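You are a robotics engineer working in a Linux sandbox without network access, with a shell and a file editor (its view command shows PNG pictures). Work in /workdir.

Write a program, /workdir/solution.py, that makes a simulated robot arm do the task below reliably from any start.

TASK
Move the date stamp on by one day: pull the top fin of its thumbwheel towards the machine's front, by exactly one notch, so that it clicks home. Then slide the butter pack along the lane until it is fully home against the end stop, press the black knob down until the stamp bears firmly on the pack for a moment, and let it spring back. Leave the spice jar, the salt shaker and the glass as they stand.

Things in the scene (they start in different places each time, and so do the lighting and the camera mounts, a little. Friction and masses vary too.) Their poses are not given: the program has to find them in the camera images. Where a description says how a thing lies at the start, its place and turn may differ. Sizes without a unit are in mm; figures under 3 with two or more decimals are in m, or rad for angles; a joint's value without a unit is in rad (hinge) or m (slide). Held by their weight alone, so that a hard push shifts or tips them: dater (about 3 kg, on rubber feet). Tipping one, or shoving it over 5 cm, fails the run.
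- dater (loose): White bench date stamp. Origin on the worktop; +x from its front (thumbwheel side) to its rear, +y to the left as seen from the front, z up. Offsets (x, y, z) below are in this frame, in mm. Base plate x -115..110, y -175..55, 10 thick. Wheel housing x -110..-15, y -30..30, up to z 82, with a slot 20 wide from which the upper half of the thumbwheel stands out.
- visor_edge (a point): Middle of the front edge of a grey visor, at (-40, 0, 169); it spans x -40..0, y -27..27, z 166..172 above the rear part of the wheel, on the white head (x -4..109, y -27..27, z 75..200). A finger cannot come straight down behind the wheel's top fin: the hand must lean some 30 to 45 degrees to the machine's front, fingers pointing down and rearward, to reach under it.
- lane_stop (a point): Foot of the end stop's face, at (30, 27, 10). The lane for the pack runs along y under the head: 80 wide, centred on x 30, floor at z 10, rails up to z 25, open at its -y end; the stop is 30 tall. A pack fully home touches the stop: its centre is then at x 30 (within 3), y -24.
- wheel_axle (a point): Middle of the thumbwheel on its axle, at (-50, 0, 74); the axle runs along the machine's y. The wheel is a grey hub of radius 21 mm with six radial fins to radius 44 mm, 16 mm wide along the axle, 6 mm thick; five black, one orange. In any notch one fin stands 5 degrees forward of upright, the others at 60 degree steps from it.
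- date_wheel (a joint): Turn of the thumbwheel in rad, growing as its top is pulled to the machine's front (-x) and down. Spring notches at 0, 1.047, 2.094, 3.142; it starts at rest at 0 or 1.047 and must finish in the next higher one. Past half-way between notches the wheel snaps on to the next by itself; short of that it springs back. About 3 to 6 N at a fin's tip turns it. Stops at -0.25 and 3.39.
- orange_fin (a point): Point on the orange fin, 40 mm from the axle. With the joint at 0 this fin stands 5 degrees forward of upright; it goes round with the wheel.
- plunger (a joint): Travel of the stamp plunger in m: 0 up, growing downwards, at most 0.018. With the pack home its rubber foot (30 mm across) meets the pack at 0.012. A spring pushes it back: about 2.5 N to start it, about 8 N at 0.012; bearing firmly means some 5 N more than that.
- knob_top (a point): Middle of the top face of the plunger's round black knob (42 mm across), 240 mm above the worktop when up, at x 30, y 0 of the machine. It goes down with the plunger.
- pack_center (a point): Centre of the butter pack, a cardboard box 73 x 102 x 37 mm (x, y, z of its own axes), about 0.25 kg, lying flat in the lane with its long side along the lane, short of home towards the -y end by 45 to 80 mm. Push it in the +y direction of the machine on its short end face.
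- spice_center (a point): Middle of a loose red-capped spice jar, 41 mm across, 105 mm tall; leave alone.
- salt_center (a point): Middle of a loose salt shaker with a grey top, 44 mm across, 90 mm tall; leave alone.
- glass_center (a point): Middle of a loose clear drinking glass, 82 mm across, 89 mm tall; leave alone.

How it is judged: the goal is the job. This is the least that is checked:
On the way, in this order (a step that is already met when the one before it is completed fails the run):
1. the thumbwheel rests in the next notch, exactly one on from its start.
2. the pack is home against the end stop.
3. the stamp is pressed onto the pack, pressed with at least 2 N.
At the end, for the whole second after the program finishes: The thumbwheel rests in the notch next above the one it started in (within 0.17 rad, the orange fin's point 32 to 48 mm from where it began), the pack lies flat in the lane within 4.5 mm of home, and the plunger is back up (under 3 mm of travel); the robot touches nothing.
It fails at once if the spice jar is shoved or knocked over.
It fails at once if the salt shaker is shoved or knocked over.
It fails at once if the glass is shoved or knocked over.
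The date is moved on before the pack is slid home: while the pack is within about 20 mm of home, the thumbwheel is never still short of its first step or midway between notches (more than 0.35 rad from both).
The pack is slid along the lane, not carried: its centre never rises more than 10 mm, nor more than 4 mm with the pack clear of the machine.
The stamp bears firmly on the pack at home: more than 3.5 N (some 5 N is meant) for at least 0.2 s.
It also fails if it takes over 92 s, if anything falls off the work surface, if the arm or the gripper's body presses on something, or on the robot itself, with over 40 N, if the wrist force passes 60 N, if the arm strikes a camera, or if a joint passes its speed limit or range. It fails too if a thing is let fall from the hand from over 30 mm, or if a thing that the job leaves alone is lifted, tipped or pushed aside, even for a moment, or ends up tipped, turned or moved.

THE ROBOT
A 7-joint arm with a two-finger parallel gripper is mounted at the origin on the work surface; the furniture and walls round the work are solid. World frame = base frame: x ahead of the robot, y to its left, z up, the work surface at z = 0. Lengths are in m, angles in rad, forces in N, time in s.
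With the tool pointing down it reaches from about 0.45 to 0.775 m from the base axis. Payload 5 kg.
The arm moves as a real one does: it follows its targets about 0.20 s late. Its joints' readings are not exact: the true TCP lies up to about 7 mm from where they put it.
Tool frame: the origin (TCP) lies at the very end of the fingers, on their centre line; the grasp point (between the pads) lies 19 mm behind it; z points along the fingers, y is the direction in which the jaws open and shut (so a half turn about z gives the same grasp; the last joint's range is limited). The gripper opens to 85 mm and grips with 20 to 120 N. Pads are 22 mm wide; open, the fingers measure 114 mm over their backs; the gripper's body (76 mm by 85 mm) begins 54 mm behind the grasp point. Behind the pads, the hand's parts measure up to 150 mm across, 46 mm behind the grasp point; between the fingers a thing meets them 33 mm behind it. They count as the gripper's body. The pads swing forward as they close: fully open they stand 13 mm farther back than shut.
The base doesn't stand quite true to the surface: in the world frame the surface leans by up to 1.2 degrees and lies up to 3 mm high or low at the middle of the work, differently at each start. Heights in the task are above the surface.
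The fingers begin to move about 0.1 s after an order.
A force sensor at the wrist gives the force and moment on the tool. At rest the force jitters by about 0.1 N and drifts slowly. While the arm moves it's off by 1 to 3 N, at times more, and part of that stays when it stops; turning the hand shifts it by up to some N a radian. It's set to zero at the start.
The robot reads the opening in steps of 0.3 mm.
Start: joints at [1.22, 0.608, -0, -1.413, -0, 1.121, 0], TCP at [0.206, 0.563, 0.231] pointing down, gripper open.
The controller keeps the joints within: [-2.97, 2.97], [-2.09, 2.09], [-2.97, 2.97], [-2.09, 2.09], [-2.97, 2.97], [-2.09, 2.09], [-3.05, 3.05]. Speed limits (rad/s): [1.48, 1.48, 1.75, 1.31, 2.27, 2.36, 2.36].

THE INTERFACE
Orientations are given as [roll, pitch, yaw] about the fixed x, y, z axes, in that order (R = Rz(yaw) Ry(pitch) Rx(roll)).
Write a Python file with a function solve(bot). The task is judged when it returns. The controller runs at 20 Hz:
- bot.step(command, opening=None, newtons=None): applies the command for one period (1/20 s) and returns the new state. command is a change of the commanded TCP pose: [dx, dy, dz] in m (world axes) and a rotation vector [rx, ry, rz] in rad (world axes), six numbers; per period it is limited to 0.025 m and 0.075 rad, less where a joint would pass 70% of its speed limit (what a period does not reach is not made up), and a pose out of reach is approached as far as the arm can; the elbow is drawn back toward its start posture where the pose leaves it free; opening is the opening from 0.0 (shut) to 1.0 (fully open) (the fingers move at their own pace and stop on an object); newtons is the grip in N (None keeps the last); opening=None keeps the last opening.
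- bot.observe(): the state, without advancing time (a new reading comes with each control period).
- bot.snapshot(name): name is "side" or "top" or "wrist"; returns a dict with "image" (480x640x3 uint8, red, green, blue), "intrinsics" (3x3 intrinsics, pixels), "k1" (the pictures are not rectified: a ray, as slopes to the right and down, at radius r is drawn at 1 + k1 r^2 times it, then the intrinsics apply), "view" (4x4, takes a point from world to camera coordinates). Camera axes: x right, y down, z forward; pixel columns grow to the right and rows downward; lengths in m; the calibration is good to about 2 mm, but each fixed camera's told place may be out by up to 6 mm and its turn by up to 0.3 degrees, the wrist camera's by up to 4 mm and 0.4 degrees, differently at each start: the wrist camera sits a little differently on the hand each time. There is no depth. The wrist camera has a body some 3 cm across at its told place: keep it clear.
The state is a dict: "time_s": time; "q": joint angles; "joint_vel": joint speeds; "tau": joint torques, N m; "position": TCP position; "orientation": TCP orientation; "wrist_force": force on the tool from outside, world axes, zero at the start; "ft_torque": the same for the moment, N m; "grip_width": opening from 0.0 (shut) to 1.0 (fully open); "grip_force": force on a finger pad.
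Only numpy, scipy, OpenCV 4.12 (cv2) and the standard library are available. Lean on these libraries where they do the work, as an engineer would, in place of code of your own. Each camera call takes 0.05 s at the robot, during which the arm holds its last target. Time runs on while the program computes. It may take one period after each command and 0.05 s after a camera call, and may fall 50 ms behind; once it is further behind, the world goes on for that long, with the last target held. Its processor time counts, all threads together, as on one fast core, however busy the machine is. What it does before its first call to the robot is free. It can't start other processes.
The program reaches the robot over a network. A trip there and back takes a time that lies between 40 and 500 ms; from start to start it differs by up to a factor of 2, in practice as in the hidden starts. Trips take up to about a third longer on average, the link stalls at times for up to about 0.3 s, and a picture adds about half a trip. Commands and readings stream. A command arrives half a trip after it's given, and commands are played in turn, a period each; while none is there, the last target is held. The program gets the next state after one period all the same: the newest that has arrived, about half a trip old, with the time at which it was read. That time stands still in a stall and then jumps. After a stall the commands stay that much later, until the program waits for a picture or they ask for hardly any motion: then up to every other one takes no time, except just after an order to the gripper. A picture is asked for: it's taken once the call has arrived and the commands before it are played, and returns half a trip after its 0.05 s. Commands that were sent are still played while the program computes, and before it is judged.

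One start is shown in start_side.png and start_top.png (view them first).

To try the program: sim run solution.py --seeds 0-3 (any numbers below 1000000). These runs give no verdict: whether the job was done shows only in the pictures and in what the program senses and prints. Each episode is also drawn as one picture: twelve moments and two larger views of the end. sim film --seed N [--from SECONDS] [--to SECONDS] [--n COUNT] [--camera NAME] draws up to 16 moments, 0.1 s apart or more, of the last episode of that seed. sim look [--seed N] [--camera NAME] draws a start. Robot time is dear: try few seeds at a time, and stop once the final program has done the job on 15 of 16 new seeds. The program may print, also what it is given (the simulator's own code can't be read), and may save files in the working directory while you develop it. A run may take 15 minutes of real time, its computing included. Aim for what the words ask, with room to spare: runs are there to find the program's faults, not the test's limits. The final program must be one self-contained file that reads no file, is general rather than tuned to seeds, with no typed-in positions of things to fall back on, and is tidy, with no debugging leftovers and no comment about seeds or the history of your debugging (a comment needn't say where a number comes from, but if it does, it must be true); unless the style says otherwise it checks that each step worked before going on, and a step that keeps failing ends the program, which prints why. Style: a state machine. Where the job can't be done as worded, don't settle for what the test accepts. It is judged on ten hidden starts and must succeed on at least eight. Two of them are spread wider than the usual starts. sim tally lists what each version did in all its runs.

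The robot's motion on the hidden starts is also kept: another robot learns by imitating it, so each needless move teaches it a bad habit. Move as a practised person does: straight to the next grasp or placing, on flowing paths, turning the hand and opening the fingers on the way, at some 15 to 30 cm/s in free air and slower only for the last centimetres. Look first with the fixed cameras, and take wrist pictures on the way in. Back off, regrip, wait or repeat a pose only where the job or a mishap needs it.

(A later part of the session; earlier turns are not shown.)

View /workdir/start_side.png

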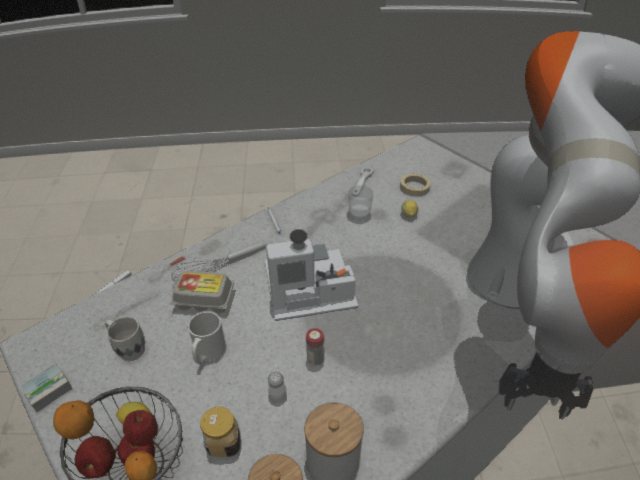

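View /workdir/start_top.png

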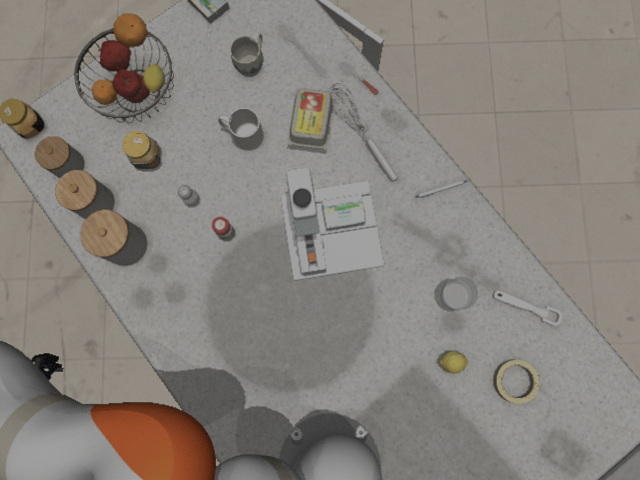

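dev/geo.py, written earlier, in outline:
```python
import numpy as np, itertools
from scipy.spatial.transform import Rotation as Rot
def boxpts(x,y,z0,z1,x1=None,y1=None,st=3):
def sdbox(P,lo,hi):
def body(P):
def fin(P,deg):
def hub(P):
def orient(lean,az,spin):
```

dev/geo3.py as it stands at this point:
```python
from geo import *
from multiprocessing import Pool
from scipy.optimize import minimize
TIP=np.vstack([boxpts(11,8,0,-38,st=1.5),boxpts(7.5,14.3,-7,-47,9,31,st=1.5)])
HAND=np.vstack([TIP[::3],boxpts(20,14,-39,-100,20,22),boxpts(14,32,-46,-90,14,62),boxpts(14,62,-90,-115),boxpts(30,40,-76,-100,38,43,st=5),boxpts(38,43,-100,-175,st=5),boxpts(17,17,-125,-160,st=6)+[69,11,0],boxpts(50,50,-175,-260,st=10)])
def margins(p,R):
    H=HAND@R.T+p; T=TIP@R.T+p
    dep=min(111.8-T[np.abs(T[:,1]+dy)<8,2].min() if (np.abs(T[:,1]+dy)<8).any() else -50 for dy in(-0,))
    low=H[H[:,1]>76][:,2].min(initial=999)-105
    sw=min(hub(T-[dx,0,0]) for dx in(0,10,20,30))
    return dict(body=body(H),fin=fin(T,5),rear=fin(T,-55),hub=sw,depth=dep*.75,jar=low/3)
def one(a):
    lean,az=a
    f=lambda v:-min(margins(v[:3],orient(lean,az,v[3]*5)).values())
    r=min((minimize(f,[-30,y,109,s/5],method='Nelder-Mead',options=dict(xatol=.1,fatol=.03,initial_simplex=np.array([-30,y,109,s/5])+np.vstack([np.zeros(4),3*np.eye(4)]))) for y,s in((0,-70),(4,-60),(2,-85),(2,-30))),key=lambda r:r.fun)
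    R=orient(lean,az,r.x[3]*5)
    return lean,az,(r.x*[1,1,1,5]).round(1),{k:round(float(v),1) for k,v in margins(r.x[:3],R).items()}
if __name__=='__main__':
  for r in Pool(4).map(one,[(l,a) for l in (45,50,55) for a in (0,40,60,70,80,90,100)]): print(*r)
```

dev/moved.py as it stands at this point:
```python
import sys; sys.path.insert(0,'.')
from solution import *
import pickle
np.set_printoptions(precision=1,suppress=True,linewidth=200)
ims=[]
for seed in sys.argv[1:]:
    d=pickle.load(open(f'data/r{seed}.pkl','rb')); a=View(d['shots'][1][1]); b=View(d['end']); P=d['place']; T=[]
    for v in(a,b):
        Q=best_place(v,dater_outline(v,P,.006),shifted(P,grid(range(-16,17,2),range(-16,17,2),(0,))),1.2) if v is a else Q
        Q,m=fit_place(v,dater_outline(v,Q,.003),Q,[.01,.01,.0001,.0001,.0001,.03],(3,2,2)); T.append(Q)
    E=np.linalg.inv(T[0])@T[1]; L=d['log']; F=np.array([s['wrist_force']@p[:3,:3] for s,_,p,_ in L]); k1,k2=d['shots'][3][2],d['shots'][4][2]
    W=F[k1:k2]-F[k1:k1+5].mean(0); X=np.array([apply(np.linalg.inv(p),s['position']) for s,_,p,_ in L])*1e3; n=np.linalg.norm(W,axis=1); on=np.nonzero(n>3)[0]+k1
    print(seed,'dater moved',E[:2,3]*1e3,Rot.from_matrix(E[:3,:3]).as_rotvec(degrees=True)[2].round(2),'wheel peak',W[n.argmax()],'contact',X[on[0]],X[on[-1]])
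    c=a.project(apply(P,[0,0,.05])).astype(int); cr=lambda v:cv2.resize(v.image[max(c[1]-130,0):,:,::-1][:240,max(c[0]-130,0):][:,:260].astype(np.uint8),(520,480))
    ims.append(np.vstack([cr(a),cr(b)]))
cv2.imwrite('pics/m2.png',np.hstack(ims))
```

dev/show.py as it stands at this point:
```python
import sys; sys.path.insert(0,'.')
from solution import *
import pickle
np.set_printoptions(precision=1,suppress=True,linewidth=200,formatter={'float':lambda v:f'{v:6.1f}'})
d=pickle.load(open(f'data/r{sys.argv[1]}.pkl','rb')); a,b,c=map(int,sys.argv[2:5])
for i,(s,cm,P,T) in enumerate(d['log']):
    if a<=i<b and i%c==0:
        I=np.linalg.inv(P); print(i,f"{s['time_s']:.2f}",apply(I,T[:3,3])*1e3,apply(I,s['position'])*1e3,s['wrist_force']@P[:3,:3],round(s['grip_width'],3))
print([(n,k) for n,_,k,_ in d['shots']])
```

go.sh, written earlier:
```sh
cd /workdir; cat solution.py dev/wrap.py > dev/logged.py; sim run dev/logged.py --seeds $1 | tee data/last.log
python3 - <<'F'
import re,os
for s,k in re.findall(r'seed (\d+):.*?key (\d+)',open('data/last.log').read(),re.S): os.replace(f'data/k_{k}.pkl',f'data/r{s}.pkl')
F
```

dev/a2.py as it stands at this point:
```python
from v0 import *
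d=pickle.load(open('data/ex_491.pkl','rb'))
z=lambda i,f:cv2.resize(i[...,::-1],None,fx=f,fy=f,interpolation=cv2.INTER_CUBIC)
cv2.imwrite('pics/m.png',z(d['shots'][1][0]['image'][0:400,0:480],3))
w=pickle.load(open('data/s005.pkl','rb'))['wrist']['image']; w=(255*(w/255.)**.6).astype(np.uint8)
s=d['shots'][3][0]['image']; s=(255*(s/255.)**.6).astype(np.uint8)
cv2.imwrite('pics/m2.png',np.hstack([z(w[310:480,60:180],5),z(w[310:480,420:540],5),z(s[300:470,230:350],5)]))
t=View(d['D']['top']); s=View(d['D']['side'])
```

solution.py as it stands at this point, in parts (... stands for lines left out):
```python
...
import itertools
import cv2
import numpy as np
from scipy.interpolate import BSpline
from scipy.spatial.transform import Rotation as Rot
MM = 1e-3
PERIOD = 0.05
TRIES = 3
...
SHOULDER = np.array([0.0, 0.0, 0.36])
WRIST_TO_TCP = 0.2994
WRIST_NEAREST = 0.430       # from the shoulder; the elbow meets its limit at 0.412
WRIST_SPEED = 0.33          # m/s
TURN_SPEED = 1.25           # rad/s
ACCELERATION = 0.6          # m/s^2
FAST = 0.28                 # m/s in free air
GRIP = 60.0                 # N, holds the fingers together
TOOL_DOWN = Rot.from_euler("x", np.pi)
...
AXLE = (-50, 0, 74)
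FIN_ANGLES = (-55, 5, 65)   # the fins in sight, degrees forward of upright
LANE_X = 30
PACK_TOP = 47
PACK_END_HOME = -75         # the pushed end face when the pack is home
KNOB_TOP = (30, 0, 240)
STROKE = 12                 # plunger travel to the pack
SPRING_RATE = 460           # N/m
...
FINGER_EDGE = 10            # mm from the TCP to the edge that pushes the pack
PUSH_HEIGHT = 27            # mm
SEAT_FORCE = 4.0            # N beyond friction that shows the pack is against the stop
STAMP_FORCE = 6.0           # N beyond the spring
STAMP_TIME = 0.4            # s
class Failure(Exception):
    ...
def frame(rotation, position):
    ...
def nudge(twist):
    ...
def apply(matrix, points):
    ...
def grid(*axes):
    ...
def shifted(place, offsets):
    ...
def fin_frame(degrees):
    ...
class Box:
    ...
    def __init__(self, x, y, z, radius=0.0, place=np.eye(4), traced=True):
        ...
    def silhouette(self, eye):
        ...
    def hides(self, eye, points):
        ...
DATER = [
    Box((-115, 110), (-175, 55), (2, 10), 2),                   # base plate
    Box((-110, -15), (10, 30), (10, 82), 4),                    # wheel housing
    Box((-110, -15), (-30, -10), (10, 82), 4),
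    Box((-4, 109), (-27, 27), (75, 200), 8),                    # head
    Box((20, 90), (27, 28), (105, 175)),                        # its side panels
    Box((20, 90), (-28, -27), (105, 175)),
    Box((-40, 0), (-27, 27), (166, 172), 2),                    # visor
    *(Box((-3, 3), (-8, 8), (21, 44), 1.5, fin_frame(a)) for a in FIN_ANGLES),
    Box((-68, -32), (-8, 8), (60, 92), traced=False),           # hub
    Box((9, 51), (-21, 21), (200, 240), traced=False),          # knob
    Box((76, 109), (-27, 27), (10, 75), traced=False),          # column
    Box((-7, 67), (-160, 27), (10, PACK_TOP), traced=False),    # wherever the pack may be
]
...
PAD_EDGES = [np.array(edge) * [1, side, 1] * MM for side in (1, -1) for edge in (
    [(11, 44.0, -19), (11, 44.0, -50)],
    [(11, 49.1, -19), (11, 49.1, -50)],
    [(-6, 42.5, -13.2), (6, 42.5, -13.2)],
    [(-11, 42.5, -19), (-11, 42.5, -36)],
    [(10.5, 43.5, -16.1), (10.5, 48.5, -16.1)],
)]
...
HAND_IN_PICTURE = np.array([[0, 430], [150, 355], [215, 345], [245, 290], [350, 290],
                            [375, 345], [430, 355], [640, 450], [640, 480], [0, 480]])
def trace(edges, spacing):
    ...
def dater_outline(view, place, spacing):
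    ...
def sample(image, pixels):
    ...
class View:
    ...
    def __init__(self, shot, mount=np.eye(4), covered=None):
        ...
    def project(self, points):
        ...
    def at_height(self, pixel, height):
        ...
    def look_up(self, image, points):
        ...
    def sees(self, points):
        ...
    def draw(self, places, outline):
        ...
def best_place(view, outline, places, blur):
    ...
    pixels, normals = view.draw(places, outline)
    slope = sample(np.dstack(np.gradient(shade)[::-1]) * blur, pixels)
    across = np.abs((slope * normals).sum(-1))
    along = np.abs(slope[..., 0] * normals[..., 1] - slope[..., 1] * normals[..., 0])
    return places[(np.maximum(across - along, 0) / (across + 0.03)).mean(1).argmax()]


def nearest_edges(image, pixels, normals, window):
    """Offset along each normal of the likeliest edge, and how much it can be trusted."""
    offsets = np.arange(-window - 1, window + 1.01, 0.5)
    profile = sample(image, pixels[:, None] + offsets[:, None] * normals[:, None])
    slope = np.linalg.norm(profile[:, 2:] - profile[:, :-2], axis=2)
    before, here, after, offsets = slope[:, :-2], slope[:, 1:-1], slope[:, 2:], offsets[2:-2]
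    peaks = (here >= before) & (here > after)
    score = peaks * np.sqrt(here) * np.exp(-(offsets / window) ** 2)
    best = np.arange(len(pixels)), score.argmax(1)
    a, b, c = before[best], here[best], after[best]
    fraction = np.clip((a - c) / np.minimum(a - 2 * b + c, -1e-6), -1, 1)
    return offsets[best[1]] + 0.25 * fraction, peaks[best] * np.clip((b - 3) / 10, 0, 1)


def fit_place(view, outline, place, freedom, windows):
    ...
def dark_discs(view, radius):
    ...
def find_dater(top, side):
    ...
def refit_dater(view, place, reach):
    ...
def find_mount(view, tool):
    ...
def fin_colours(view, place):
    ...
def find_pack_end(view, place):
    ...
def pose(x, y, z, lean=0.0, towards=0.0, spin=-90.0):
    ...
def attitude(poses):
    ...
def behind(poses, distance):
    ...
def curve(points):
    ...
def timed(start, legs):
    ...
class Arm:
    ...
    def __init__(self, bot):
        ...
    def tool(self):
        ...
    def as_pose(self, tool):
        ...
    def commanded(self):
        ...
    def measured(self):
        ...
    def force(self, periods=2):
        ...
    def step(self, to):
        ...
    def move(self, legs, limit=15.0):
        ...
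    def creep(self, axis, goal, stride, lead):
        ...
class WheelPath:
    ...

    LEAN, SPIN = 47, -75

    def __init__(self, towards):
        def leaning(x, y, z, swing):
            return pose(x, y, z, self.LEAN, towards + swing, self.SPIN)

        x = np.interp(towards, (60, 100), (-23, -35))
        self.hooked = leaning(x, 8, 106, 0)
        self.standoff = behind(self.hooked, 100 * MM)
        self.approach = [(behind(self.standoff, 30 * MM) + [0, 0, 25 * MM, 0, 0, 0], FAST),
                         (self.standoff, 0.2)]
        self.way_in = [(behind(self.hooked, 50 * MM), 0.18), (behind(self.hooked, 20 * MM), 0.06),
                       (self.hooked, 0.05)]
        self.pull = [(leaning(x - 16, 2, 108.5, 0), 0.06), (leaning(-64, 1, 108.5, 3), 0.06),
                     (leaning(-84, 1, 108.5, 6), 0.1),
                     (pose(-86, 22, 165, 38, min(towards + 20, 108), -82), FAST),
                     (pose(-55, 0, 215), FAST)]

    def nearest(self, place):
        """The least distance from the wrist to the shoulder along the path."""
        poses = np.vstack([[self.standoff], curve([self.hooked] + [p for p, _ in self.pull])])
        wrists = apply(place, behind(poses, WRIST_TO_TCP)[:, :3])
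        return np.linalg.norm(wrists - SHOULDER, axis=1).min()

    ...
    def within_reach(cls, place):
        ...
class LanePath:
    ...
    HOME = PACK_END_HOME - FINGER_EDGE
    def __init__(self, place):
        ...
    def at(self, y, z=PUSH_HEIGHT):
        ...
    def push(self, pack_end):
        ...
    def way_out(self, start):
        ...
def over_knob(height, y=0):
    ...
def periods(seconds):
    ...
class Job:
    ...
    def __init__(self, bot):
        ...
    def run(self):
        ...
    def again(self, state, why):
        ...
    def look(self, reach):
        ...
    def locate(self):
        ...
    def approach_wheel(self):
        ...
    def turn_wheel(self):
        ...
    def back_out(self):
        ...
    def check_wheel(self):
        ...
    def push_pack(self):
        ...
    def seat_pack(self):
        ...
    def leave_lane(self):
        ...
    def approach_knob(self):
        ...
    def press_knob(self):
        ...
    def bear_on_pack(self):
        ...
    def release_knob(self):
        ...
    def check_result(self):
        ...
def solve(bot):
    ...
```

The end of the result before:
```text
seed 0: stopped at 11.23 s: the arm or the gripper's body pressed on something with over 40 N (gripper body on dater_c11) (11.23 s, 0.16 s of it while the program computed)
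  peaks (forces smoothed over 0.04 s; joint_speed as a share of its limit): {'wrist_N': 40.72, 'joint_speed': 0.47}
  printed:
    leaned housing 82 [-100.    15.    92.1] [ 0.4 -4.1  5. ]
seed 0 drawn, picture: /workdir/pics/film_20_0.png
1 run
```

```bash
cd /workdir; python3 - <<'E'
s=open('dev/touch.py').read()
s=s.replace("""    a.move([(L(-100,30,130),.2),(L(-100,15,99),.1)]); touch(0,'leaned housing 82')\n""","")
s=s.replace("[(L(-100,15,150),.2),(pose(-55,0,215),FAST)]","[(pose(-55,0,215),FAST)]")
s=s.replace("""    a.move([(pose(-95,-20,180),.2),(pose(-95,-20,90),.15)]); touch(0,'housing 82')\n""","")
s=s.replace("[(pose(-90,-20,130),.2),(pose(-80,-110,120),.2),","[(pose(-80,-110,215),.2),(pose(-80,-110,120),.2),")
open('dev/touch.py','w').write(s)
E
sim run dev/touch.py --seeds 0; python3 - <<'E'
import sys; sys.path.insert(0,'.')
from solution import *
import pickle
sh,M,P=pickle.load(open('data/touch.pkl','rb')); cv2.imwrite('pics/m.png',cv2.resize(sh['image'][...,::-1],None,fx=2,fy=2))
E
```

View /workdir/pics/m.png

```text
seed 0: ran (18.37 s, 0.14 s of it while the program computed)
  peaks (forces smoothed over 0.04 s; joint_speed as a share of its limit): {'wrist_N': 43.53, 'joint_speed': 0.68}
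  printed:
    plate 10 [ -80. -110.   11.] [-1.2 -6.  11.3]
    head 200 [ 87.9  -0.  200.1] [-0.2 -5.4  4.2]
seed 0 drawn, picture: /workdir/pics/film_21_0.png
1 run
```

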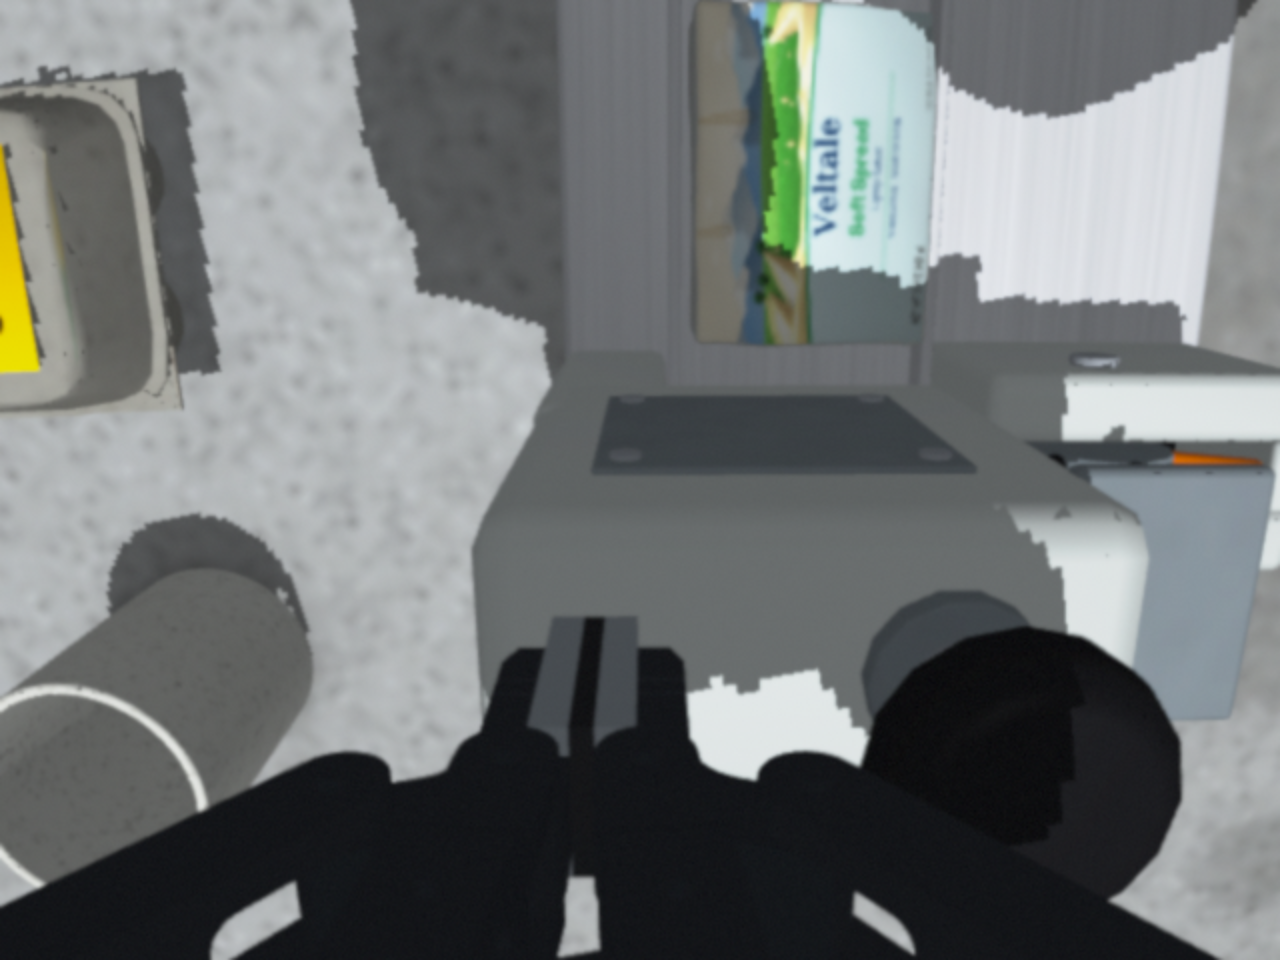

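```bash
cd /workdir; python3 - <<'E'
s=open('solution.py').read()
a=s.index('        x = np.interp(towards'); b=s.index('        self.standoff')
s=s[:a]+'''        x = np.interp(towards, (60, 100), (-28, -35))
        self.hooked = leaning(x, 5, 109.5, 0)
'''+s[b:]
a=s.index('        self.pull = ['); b=s.index('    def nearest')
s=s[:a]+'''        # The pull sinks with the fin's tip, so that friction presses the dater down, not up.
        self.pull = [(leaning(x - 14, 5, 108.5, 0), 0.045), (leaning(x - 27, 8, 102.5, 1), 0.05),
                     (leaning(x - 38, 10, 98, 3), 0.06), (leaning(-86, 10, 106, 6), 0.1),
                     (pose(-86, 24, 165, 38, min(towards + 20, 108), -82), FAST),
                     (pose(-55, 0, 215), FAST)]

'''+s[b:]
open('solution.py','w').write(s)
E
cat > dev/t3.py <<'E'
import sys; sys.path.insert(0,'.')
import solution as S, numpy as np, itertools
from geo import *
from geo3 import HAND as H0
from multiprocessing import Pool
np.set_printoptions(precision=1,suppress=True,linewidth=200)
TIP=np.vstack([boxpts(11,7.5,1,-38,st=1.5),boxpts(7.5,14.3,-6,-35,st=1.5)])
def pts(p,P): return P@S.attitude(p).as_matrix().T+p[:3]*1e3
def lag(a):
    o=[a[0]]
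    for p in list(a)+[a[-1]]*8: o.append(o[-1]+(p-o[-1])*.3)
    return np.array(o)
def run(arg,verbose=False):
    az,e=arg; w=S.WheelPath(az); a=S.timed(w.standoff,w.way_in); b=S.timed(w.hooked,w.pull); path=lag(np.vstack([a,b])); path[:,:3]+=np.array(e)*1e-3
    ang=5; r=dict(body=99,hub=99,gap=99,rear=99); last=None
    for i,p in enumerate(path):
        if p[2]>.19: continue
        T=pts(p,TIP); r['body']=min(r['body'],body(pts(p,H0))); r['hub']=min(r['hub'],hub(T))
        if i<=len(a)+2: r['gap']=min(r['gap'],fin(T,5)); r['rear']=min(r['rear'],fin(T,-55))
        a0=ang
        while fin(T,ang)<0 and ang<90: ang+=.25
        if verbose and p[2]<.115 and i>len(a):
            Q=T[np.argmin([fin(t[None],ang) for t in T])]; rad=np.hypot(Q[0]+50,Q[2]-74); 
            print('  ',p[:3]*1e3,'ang',ang,'r',rad.round(),'finger dz',round((p[2]-path[i-1][2])*1e3,2),'fin dz',round(rad*(np.cos(np.radians(ang-4))-np.cos(np.radians(a0-4))),2),'body',body(pts(p,H0)).round(1),'hub',hub(T).round(1),'next',fin(T,5).round(1),'front',fin(T,65).round(1))
    return az,e,ang,{k:round(float(v),1) for k,v in r.items()}
if __name__=='__main__':
    run((65,(0,0,0)),True); run((85,(0,0,0)),True)
    for r in Pool(4).map(run,[(az,e) for az in(65,80,100) for e in[(0,0,0),(3,0,0),(-3,0,0),(0,3,0),(0,-3,0),(0,0,3),(0,0,-3),(0,3,3)]]): print(*r)
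E
python3 dev/t3.py
```

```text
   [-30.2   7.4 111.9] ang 5 r 44.0 finger dz -1.07 fin dz 0.0 body 4.4 hub 10.4 next 4.2 front 27.9
   [-30.6   6.7 111.1] ang 5 r 45.0 finger dz -0.8 fin dz 0.0 body 4.5 hub 9.4 next 3.5 front 26.9
   [-31.6   6.2 110.5] ang 5 r 44.0 finger dz -0.63 fin dz 0.0 body 4.9 hub 8.3 next 2.4 front 25.9
   [-32.9   5.9 110. ] ang 5 r 44.0 finger dz -0.52 fin dz 0.0 body 5.1 hub 7.3 next 1.0 front 24.9
   [-34.5   5.7 109.5] ang 6.0 r 43.0 finger dz -0.46 fin dz -0.02 body 5.6 hub 6.4 next -0.4 front 23.8
   [-36.3   5.6 109.1] ang 8.5 r 35.0 finger dz -0.43 fin dz -0.09 body 5.9 hub 5.6 next -1.7 front 22.6
   [-38.2   5.6 108.7] ang 11.5 r 35.0 finger dz -0.44 fin dz -0.19 body 6.5 hub 4.9 next -3.0 front 21.4
   [-40.2   5.6 108.2] ang 15.0 r 35.0 finger dz -0.47 fin dz -0.34 body 7.1 hub 4.3 next -3.0 front 20.2
   [-42.2   5.7 107.7] ang 18.5 r 34.0 finger dz -0.53 fin dz -0.46 body 7.8 hub 3.9 next -2.8 front 18.9
   [-44.3   5.9 107.1] ang 22.0 r 34.0 finger dz -0.62 fin dz -0.59 body 8.9 hub 3.6 next -2.9 front 17.5
   [-46.3   6.2 106.4] ang 24.75 r 35.0 finger dz -0.72 fin dz -0.56 body 10.4 hub 3.6 next -3.0 front 16.0
   [-48.4   6.6 105.6] ang 28.25 r 35.0 finger dz -0.79 fin dz -0.83 body 12.2 hub 3.6 next -3.0 front 14.5
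   [-50.6   7.  104.7] ang 32.0 r 36.0 finger dz -0.85 fin dz -1.02 body 14.2 hub 3.8 next -2.9 front 13.0
   [-52.7   7.4 103.8] ang 34.5 r 37.0 finger dz -0.89 fin dz -0.78 body 13.3 hub 4.1 next -3.0 front 11.5
   [-55.    7.8 102.9] ang 38.25 r 37.0 finger dz -0.92 fin dz -1.3 body 12.4 hub 4.4 next -3.0 front 10.0
   [-57.3   8.2 102. ] ang 40.5 r 38.0 finger dz -0.92 fin dz -0.87 body 11.5 hub 4.8 next -3.0 front 8.6
   [-59.7   8.6 101.2] ang 44.0 r 39.0 finger dz -0.76 fin dz -1.48 body 10.7 hub 5.2 next -2.7 front 7.5
   [-62.4   9.  100.7] ang 45.75 r 41.0 finger dz -0.47 fin dz -0.83 body 10.3 hub 5.9 next -2.6 front 6.7
   [-65.2   9.3 100.6] ang 48.75 r 33.0 finger dz -0.12 fin dz -1.17 body 10.2 hub 6.8 next 0.2 front 6.1
   [-68.2   9.5 100.9] ang 50.25 r 35.0 finger dz 0.26 fin dz -0.65 body 10.5 hub 7.9 next 3.2 front 5.5
   [-71.3   9.7 101.6] ang 52.25 r 38.0 finger dz 0.76 fin dz -0.98 body 11.2 hub 9.6 next 5.2 front 5.3
   [-74.4  10.  103.2] ang 53.0 r 42.0 finger dz 1.55 fin dz -0.41 body 12.8 hub 12.1 next 6.9 front 5.6
   [-77.   10.4 105.4] ang 53.0 r 45.0 finger dz 2.22 fin dz 0.0 body 15.1 hub 15.0 next 8.8 front 6.6
   [-79.1  10.9 108.2] ang 53.0 r 46.0 finger dz 2.77 fin dz 0.0 body 18.0 hub 18.2 next 10.7 front 8.3
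   [-80.9  11.6 111.5] ang 53.0 r 48.0 finger dz 3.26 fin dz 0.0 body 21.3 hub 21.5 next 13.0 front 11.1
   [-32.8   7.6 111.9] ang 5 r 43.0 finger dz -1.07 fin dz 0.0 body 4.7 hub 11.2 next 3.8 front 28.0
   [-33.5   6.8 111.1] ang 5 r 43.0 finger dz -0.8 fin dz 0.0 body 5.0 hub 10.0 next 2.8 front 26.8
   [-34.7   6.3 110.5] ang 5 r 42.0 finger dz -0.63 fin dz 0.0 body 5.3 hub 9.0 next 1.5 front 25.7
   [-36.2   6.  110. ] ang 5 r 41.0 finger dz -0.52 fin dz 0.0 body 5.7 hub 8.2 next 0.0 front 24.6
   [-37.9   5.7 109.5] ang 7.5 r 41.0 finger dz -0.46 fin dz -0.07 body 6.3 hub 7.5 next -1.3 front 23.4
   [-39.8   5.6 109.1] ang 10.25 r 41.0 finger dz -0.44 fin dz -0.17 body 7.1 hub 6.9 next -1.5 front 22.2
   [-41.7   5.6 108.6] ang 13.0 r 41.0 finger dz -0.45 fin dz -0.26 body 7.8 hub 6.5 next -1.9 front 21.0
   [-43.8   5.6 108.2] ang 16.0 r 40.0 finger dz -0.48 fin dz -0.39 body 8.7 hub 6.1 next -2.1 front 19.7
   [-45.9   5.8 107.6] ang 19.25 r 40.0 finger dz -0.55 fin dz -0.54 body 9.7 hub 5.7 next -2.9 front 18.4
   [-48.   6. 107.] ang 22.25 r 40.0 finger dz -0.64 fin dz -0.61 body 10.7 hub 5.5 next -2.9 front 17.0
   [-50.1   6.3 106.2] ang 24.5 r 41.0 finger dz -0.74 fin dz -0.54 body 11.9 hub 5.4 next -2.9 front 15.5
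   [-52.3   6.6 105.4] ang 27.5 r 41.0 finger dz -0.82 fin dz -0.81 body 13.2 hub 5.2 next -2.9 front 14.0
   [-54.4   7.  104.6] ang 29.75 r 41.0 finger dz -0.87 fin dz -0.68 body 13.6 hub 5.0 next -3.0 front 12.5
   [-56.6   7.5 103.6] ang 34.0 r 31.0 finger dz -0.91 fin dz -1.08 body 12.6 hub 4.8 next -2.9 front 11.0
   [-58.9   7.9 102.7] ang 36.75 r 31.0 finger dz -0.94 fin dz -0.79 body 11.7 hub 4.6 next -2.9 front 9.6
   [-61.3   8.3 101.8] ang 41.0 r 33.0 finger dz -0.91 fin dz -1.39 body 10.7 hub 4.5 next -2.9 front 8.4
   [-63.9   8.7 101.1] ang 45.0 r 34.0 finger dz -0.7 fin dz -1.48 body 10.0 hub 4.7 next -2.1 front 7.5
   [-66.6   9.1 100.7] ang 46.75 r 36.0 finger dz -0.34 fin dz -0.73 body 9.6 hub 5.4 next 0.5 front 6.8
   [-69.5   9.3 100.9] ang 49.75 r 38.0 finger dz 0.11 fin dz -1.39 body 9.7 hub 6.6 next 3.0 front 6.4
   [-72.6   9.6 101.5] ang 51.75 r 41.0 finger dz 0.68 fin dz -1.04 body 10.4 hub 8.5 next 3.8 front 6.1
   [-75.4   9.9 103.1] ang 51.75 r 44.0 finger dz 1.53 fin dz 0.0 body 11.9 hub 11.1 next 5.3 front 6.6
   [-77.9  10.3 105.3] ang 51.75 r 45.0 finger dz 2.21 fin dz 0.0 body 14.1 hub 14.2 next 7.1 front 7.7
   [-79.9  10.9 108. ] ang 51.75 r 46.0 finger dz 2.77 fin dz 0.0 body 16.9 hub 17.4 next 8.8 front 10.0
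   [-81.5  11.6 111.3] ang 51.75 r 48.0 finger dz 3.29 fin dz 0.0 body 20.2 hub 20.9 next 10.2 front 12.9
65 (0, 0, 0) 53.0 {'body': 4.4, 'hub': 3.6, 'gap': 3.5, 'rear': 10.0}
65 (3, 0, 0) 50.5 {'body': 4.0, 'hub': 3.2, 'gap': 6.3, 'rear': 8.6}
65 (-3, 0, 0) 55.5 {'body': 4.7, 'hub': 4.0, 'gap': 0.8, 'rear': 11.4}
65 (0, 3, 0) 49.25 {'body': 6.4, 'hub': 5.7, 'gap': 4.4, 'rear': 11.8}
65 (0, -3, 0) 57.25 {'body': 2.2, 'hub': 1.9, 'gap': 2.6, 'rear': 8.2}
65 (0, 0, 3) 50.0 {'body': 2.2, 'hub': 5.8, 'gap': 3.9, 'rear': 12.0}
65 (0, 0, -3) 56.5 {'body': 6.5, 'hub': 1.5, 'gap': 3.1, 'rear': 8.0}
65 (0, 3, 3) 45.0 {'body': 4.2, 'hub': 7.8, 'gap': 4.8, 'rear': 13.8}
80 (0, 0, 0) 52.5 {'body': 5.1, 'hub': 4.8, 'gap': 2.9, 'rear': 9.9}
80 (3, 0, 0) 49.75 {'body': 4.4, 'hub': 4.5, 'gap': 5.7, 'rear': 8.5}
80 (-3, 0, 0) 53.75 {'body': 5.7, 'hub': 5.2, 'gap': 0.3, 'rear': 11.3}
80 (0, 3, 0) 47.0 {'body': 7.0, 'hub': 7.0, 'gap': 4.1, 'rear': 11.7}
80 (0, -3, 0) 57.0 {'body': 3.1, 'hub': 2.7, 'gap': 1.8, 'rear': 8.2}
80 (0, 0, 3) 49.5 {'body': 2.9, 'hub': 6.9, 'gap': 3.2, 'rear': 11.9}
80 (0, 0, -3) 56.0 {'body': 7.0, 'hub': 2.8, 'gap': 2.7, 'rear': 7.9}
80 (0, 3, 3) 43.75 {'body': 4.9, 'hub': 9.0, 'gap': 4.5, 'rear': 13.6}
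100 (0, 0, 0) 50.25 {'body': 1.5, 'hub': 3.9, 'gap': 3.1, 'rear': 10.8}
100 (3, 0, 0) 47.5 {'body': -0.6, 'hub': 3.4, 'gap': 5.6, 'rear': 9.3}
100 (-3, 0, 0) 51.5 {'body': 2.1, 'hub': 4.5, 'gap': 2.2, 'rear': 12.3}
100 (0, 3, 0) 45.5 {'body': 3.3, 'hub': 5.8, 'gap': 5.1, 'rear': 12.2}
100 (0, -3, 0) 54.25 {'body': 0.2, 'hub': 2.0, 'gap': 1.5, 'rear': 9.4}
100 (0, 0, 3) 46.0 {'body': 0.1, 'hub': 6.2, 'gap': 4.6, 'rear': 13.0}
100 (0, 0, -3) 53.5 {'body': 1.5, 'hub': 1.7, 'gap': 2.7, 'rear': 8.7}
100 (0, 3, 3) 41.25 {'body': 2.1, 'hub': 8.1, 'gap': 6.7, 'rear': 14.4}
```

```bash
cd /workdir; python3 - <<'E'
s=open('solution.py').read()
s=s.replace("(60, 100), (-28, -35))","(60, 100), (-26.5, -35))").replace("leaning(x, 5, 109.5, 0)","leaning(x, 6, 109.5, 0)")
s=s.replace("leaning(x - 14, 5, 108.5, 0)","leaning(x - 14, 7, 108, 0)").replace("leaning(x - 27, 8, 102.5, 1)","leaning(x - 27, 10.5, 101, 1)").replace("leaning(x - 38, 10, 98, 3)","leaning(x - 39, 12, 96, 3)").replace("leaning(-86, 10, 106, 6)","leaning(-86, 12, 105, 6)")
open('solution.py','w').write(s)
E
python3 dev/t3.py | sed -n '5,22p;50,200p'; sh dev/go.sh 5; python3 dev/moved.py 5;  python3 dev/show.py 5 84 112 1
```

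```text
   [-33.1   7.  109.4] ang 5 r 44.0 finger dz -0.52 fin dz 0.0 body 6.3 hub 7.2 next 1.0 front 24.3
   [-34.9   7.1 108.8] ang 5.75 r 38.0 finger dz -0.5 fin dz -0.01 body 7.0 hub 6.3 next -0.4 front 23.1
   [-36.8   7.2 108.3] ang 8.25 r 36.0 finger dz -0.51 fin dz -0.08 body 7.6 hub 5.7 next -1.7 front 21.9
   [-38.7   7.3 107.8] ang 11.5 r 36.0 finger dz -0.55 fin dz -0.21 body 8.4 hub 5.2 next -3.0 front 20.6
   [-40.7   7.6 107.2] ang 15.0 r 36.0 finger dz -0.61 fin dz -0.35 body 9.3 hub 4.8 next -2.8 front 19.3
   [-42.7   7.9 106.5] ang 18.25 r 35.0 finger dz -0.7 fin dz -0.44 body 10.3 hub 4.5 next -2.7 front 17.9
   [-44.7   8.2 105.7] ang 21.0 r 36.0 finger dz -0.81 fin dz -0.46 body 11.6 hub 4.4 next -2.8 front 16.5
   [-46.8   8.7 104.8] ang 24.5 r 36.0 finger dz -0.89 fin dz -0.7 body 13.1 hub 4.2 next -3.0 front 15.1
   [-48.8   9.1 103.8] ang 27.25 r 36.0 finger dz -0.94 fin dz -0.65 body 13.3 hub 4.3 next -3.0 front 13.6
   [-51.    9.5 102.8] ang 31.0 r 36.0 finger dz -0.98 fin dz -1.01 body 12.3 hub 4.4 next -3.0 front 12.3
   [-53.1   9.9 101.8] ang 33.5 r 37.0 finger dz -1.0 fin dz -0.77 body 11.3 hub 4.6 next -3.0 front 11.0
   [-55.4  10.3 100.8] ang 37.0 r 38.0 finger dz -1.01 fin dz -1.19 body 10.3 hub 4.9 next -3.0 front 9.8
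   [-57.7  10.7  99.9] ang 39.5 r 39.0 finger dz -0.92 fin dz -0.96 body 9.4 hub 5.2 next -2.9 front 8.8
   [-60.3  11.   99.2] ang 43.0 r 40.0 finger dz -0.69 fin dz -1.48 body 8.7 hub 5.6 next -2.8 front 7.9
   [-63.   11.3  98.9] ang 45.75 r 42.0 finger dz -0.35 fin dz -1.29 body 8.4 hub 6.3 next -1.8 front 7.1
   [-65.8  11.5  98.9] ang 47.0 r 44.0 finger dz 0.03 fin dz -0.65 body 8.5 hub 7.3 next 1.0 front 6.4
   [-68.9  11.6  99.4] ang 49.75 r 36.0 finger dz 0.44 fin dz -1.21 body 8.9 hub 8.5 next 4.0 front 6.0
   [-72.   11.8 100.4] ang 51.5 r 39.0 finger dz 1.03 fin dz -0.87 body 10.0 hub 10.4 next 7.0 front 5.8
   [-78.7  12.4 104.7] ang 49.75 r 45.0 finger dz 2.46 fin dz 0.0 body 13.5 hub 15.3 next 9.1 front 8.8
   [-80.5  12.9 107.7] ang 49.75 r 46.0 finger dz 2.98 fin dz 0.0 body 16.5 hub 18.5 next 10.5 front 11.2
   [-82.   13.5 111.1] ang 49.75 r 48.0 finger dz 3.47 fin dz 0.0 body 20.0 hub 22.0 next 11.6 front 14.2
65 (0, 0, 0) 52.0 {'body': 4.9, 'hub': 4.2, 'gap': 5.0, 'rear': 10.0}
65 (3, 0, 0) 49.25 {'body': 4.5, 'hub': 3.8, 'gap': 7.9, 'rear': 8.7}
65 (-3, 0, 0) 54.0 {'body': 5.2, 'hub': 4.7, 'gap': 2.2, 'rear': 11.4}
65 (0, 3, 0) 47.5 {'body': 6.9, 'hub': 6.3, 'gap': 6.0, 'rear': 11.8}
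65 (0, -3, 0) 56.0 {'body': 2.8, 'hub': 2.2, 'gap': 4.2, 'rear': 8.2}
65 (0, 0, 3) 48.25 {'body': 2.7, 'hub': 6.3, 'gap': 5.5, 'rear': 12.0}
65 (0, 0, -3) 55.25 {'body': 5.4, 'hub': 2.2, 'gap': 4.7, 'rear': 8.1}
65 (0, 3, 3) 44.5 {'body': 4.7, 'hub': 8.4, 'gap': 6.3, 'rear': 13.8}
80 (0, 0, 0) 50.75 {'body': 5.6, 'hub': 5.3, 'gap': 4.0, 'rear': 10.1}
80 (3, 0, 0) 47.75 {'body': 4.4, 'hub': 5.0, 'gap': 6.8, 'rear': 8.7}
80 (-3, 0, 0) 53.25 {'body': 6.2, 'hub': 5.7, 'gap': 1.3, 'rear': 11.5}
80 (0, 3, 0) 45.25 {'body': 7.5, 'hub': 7.5, 'gap': 5.2, 'rear': 11.9}
80 (0, -3, 0) 55.25 {'body': 3.7, 'hub': 3.1, 'gap': 2.9, 'rear': 8.4}
80 (0, 0, 3) 47.5 {'body': 3.4, 'hub': 7.3, 'gap': 4.3, 'rear': 12.1}
80 (0, 0, -3) 54.25 {'body': 5.2, 'hub': 3.2, 'gap': 3.8, 'rear': 8.2}
80 (0, 3, 3) 41.25 {'body': 5.4, 'hub': 9.5, 'gap': 5.7, 'rear': 13.9}
100 (0, 0, 0) 49.25 {'body': 1.8, 'hub': 4.3, 'gap': 3.8, 'rear': 11.3}
100 (3, 0, 0) 47.25 {'body': 0.3, 'hub': 3.7, 'gap': 6.1, 'rear': 9.8}
100 (-3, 0, 0) 51.0 {'body': 2.9, 'hub': 5.0, 'gap': 2.8, 'rear': 12.8}
100 (0, 3, 0) 44.75 {'body': 3.9, 'hub': 6.1, 'gap': 5.8, 'rear': 12.7}
100 (0, -3, 0) 53.75 {'body': 0.7, 'hub': 2.5, 'gap': 2.0, 'rear': 9.9}
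100 (0, 0, 3) 45.25 {'body': 0.7, 'hub': 6.5, 'gap': 5.3, 'rear': 13.4}
100 (0, 0, -3) 53.0 {'body': 1.8, 'hub': 2.0, 'gap': 3.2, 'rear': 9.1}
100 (0, 3, 3) 40.5 {'body': 3.0, 'hub': 8.4, 'gap': 7.4, 'rear': 14.9}
seed 5: ran (21.27 s, 0.17 s of it while the program computed)
  peaks (forces smoothed over 0.04 s; joint_speed as a share of its limit): {'wrist_N': 17.41, 'joint_speed': 0.48}
  printed:
    the wheel is one notch on
    the pack is against the stop, +0.3 mm from where the picture put it
    knob 246.2 free 0.2
    stamped with 9.8 N at 13.5 mm of travel, spring 7.2
    done -73.5 ('black', 'orange')
    key 29790
seed 5 drawn, picture: /workdir/pics/film_22_5.png
1 run
5 dater moved [ 0.  -0.4] 0.08 wheel peak [ 7.3 -2.1  4.8] contact [-37.4   7.  108. ] [-55.8  10.5 100.6]
84 5.47 [ -36.8    6.8  108.1] [ -28.7    7.4  110.9] [   1.1   -0.2   -0.4] 0.0
85 5.52 [ -39.0    7.1  107.7] [ -29.4    6.9  110.2] [   1.1   -0.2   -0.4] 0.0
86 5.57 [ -41.1    7.4  107.1] [ -30.5    6.7  109.7] [   1.3   -0.6   -0.1] 0.0
87 5.62 [ -43.3    7.7  106.5] [ -32.0    6.7  109.3] [   0.9   -0.3   -0.5] 0.0
88 5.64 [ -45.4    8.1  105.7] [ -32.9    6.7  109.1] [   0.5   -0.1   -0.1] 0.0
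89 5.72 [ -47.4    8.6  104.8] [ -35.6    6.9  108.4] [   2.9   -0.6    0.8] -0.0
90 5.77 [ -49.5    9.1  103.8] [ -37.4    7.0  108.0] [   3.2   -0.7    2.2] -0.0
91 5.82 [ -51.5    9.6  102.7] [ -39.4    7.3  107.5] [   4.6   -1.6    3.9] -0.0
92 5.86 [ -53.7   10.1  101.6] [ -41.0    7.5  107.1] [   5.7   -1.5    4.4] -0.0
93 5.92 [ -55.9   10.5  100.6] [ -43.4    7.9  106.3] [   6.4   -1.6    4.9] -0.0
94 5.97 [ -58.2   10.9   99.5] [ -45.4    8.3  105.5] [   7.3   -2.3    4.3] -0.0
95 6.02 [ -60.6   11.3   98.5] [ -47.4    8.7  104.6] [   7.9   -2.4    3.7] -0.0
96 6.07 [ -63.2   11.5   97.8] [ -49.5    9.2  103.6] [   7.8   -2.0    4.8] -0.0
97 6.10 [ -66.2   11.7   97.6] [ -50.9    9.5  102.9] [   6.7   -1.2    4.1] -0.0
98 6.17 [ -69.3   11.9   98.1] [ -53.9   10.1  101.5] [   5.7   -0.5    2.2] -0.0
99 6.21 [ -72.6   12.0   99.0] [ -55.8   10.5  100.6] [   4.2   -0.3    0.8] -0.0
100 6.26 [ -76.0   12.0  100.4] [ -58.3   10.9   99.7] [   2.3    0.5   -0.3] -0.0
101 6.31 [ -79.3   12.2  102.8] [ -61.0   11.2   99.0] [   0.7    0.2   -0.7] -0.0
102 6.33 [ -81.7   12.7  106.4] [ -62.3   11.3   98.7] [   0.7   -0.1   -0.5] -0.0
103 6.42 [ -83.2   13.3  110.3] [ -67.2   11.6   98.7] [   1.0    0.2   -0.6] 0.0
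104 6.47 [ -84.3   14.0  114.4] [ -70.3   11.7   99.3] [   1.0   -0.3   -1.0] 0.0
105 6.52 [ -85.1   14.9  118.9] [ -73.4   11.9  100.6] [   0.7   -0.1   -1.3] 0.0
106 6.55 [ -85.6   15.8  123.8] [ -75.4   12.1  101.8] [   0.2   -0.2   -1.1] 0.0
107 6.60 [ -85.9   16.8  129.2] [ -78.0   12.5  104.3] [   0.3    0.3   -1.1] 0.0
108 6.67 [ -86.0   18.0  135.0] [ -80.7   13.1  108.4] [   1.0    0.4   -0.4] 0.0
109 6.72 [ -85.7   18.9  140.9] [ -82.3   13.7  112.0] [   0.0   -0.3   -0.1] 0.0
110 6.77 [ -85.0   19.2  146.2] [ -83.5   14.5  116.1] [  -0.3   -0.5   -0.9] 0.0
111 6.82 [ -84.1   19.1  151.2] [ -84.4   15.3  120.6] [   0.3    0.0   -0.8] 0.0
[('top', 0), ('side', 0), ('wrist', 0), ('wrist', 56), ('wrist', 132), ('wrist', 358)]
```

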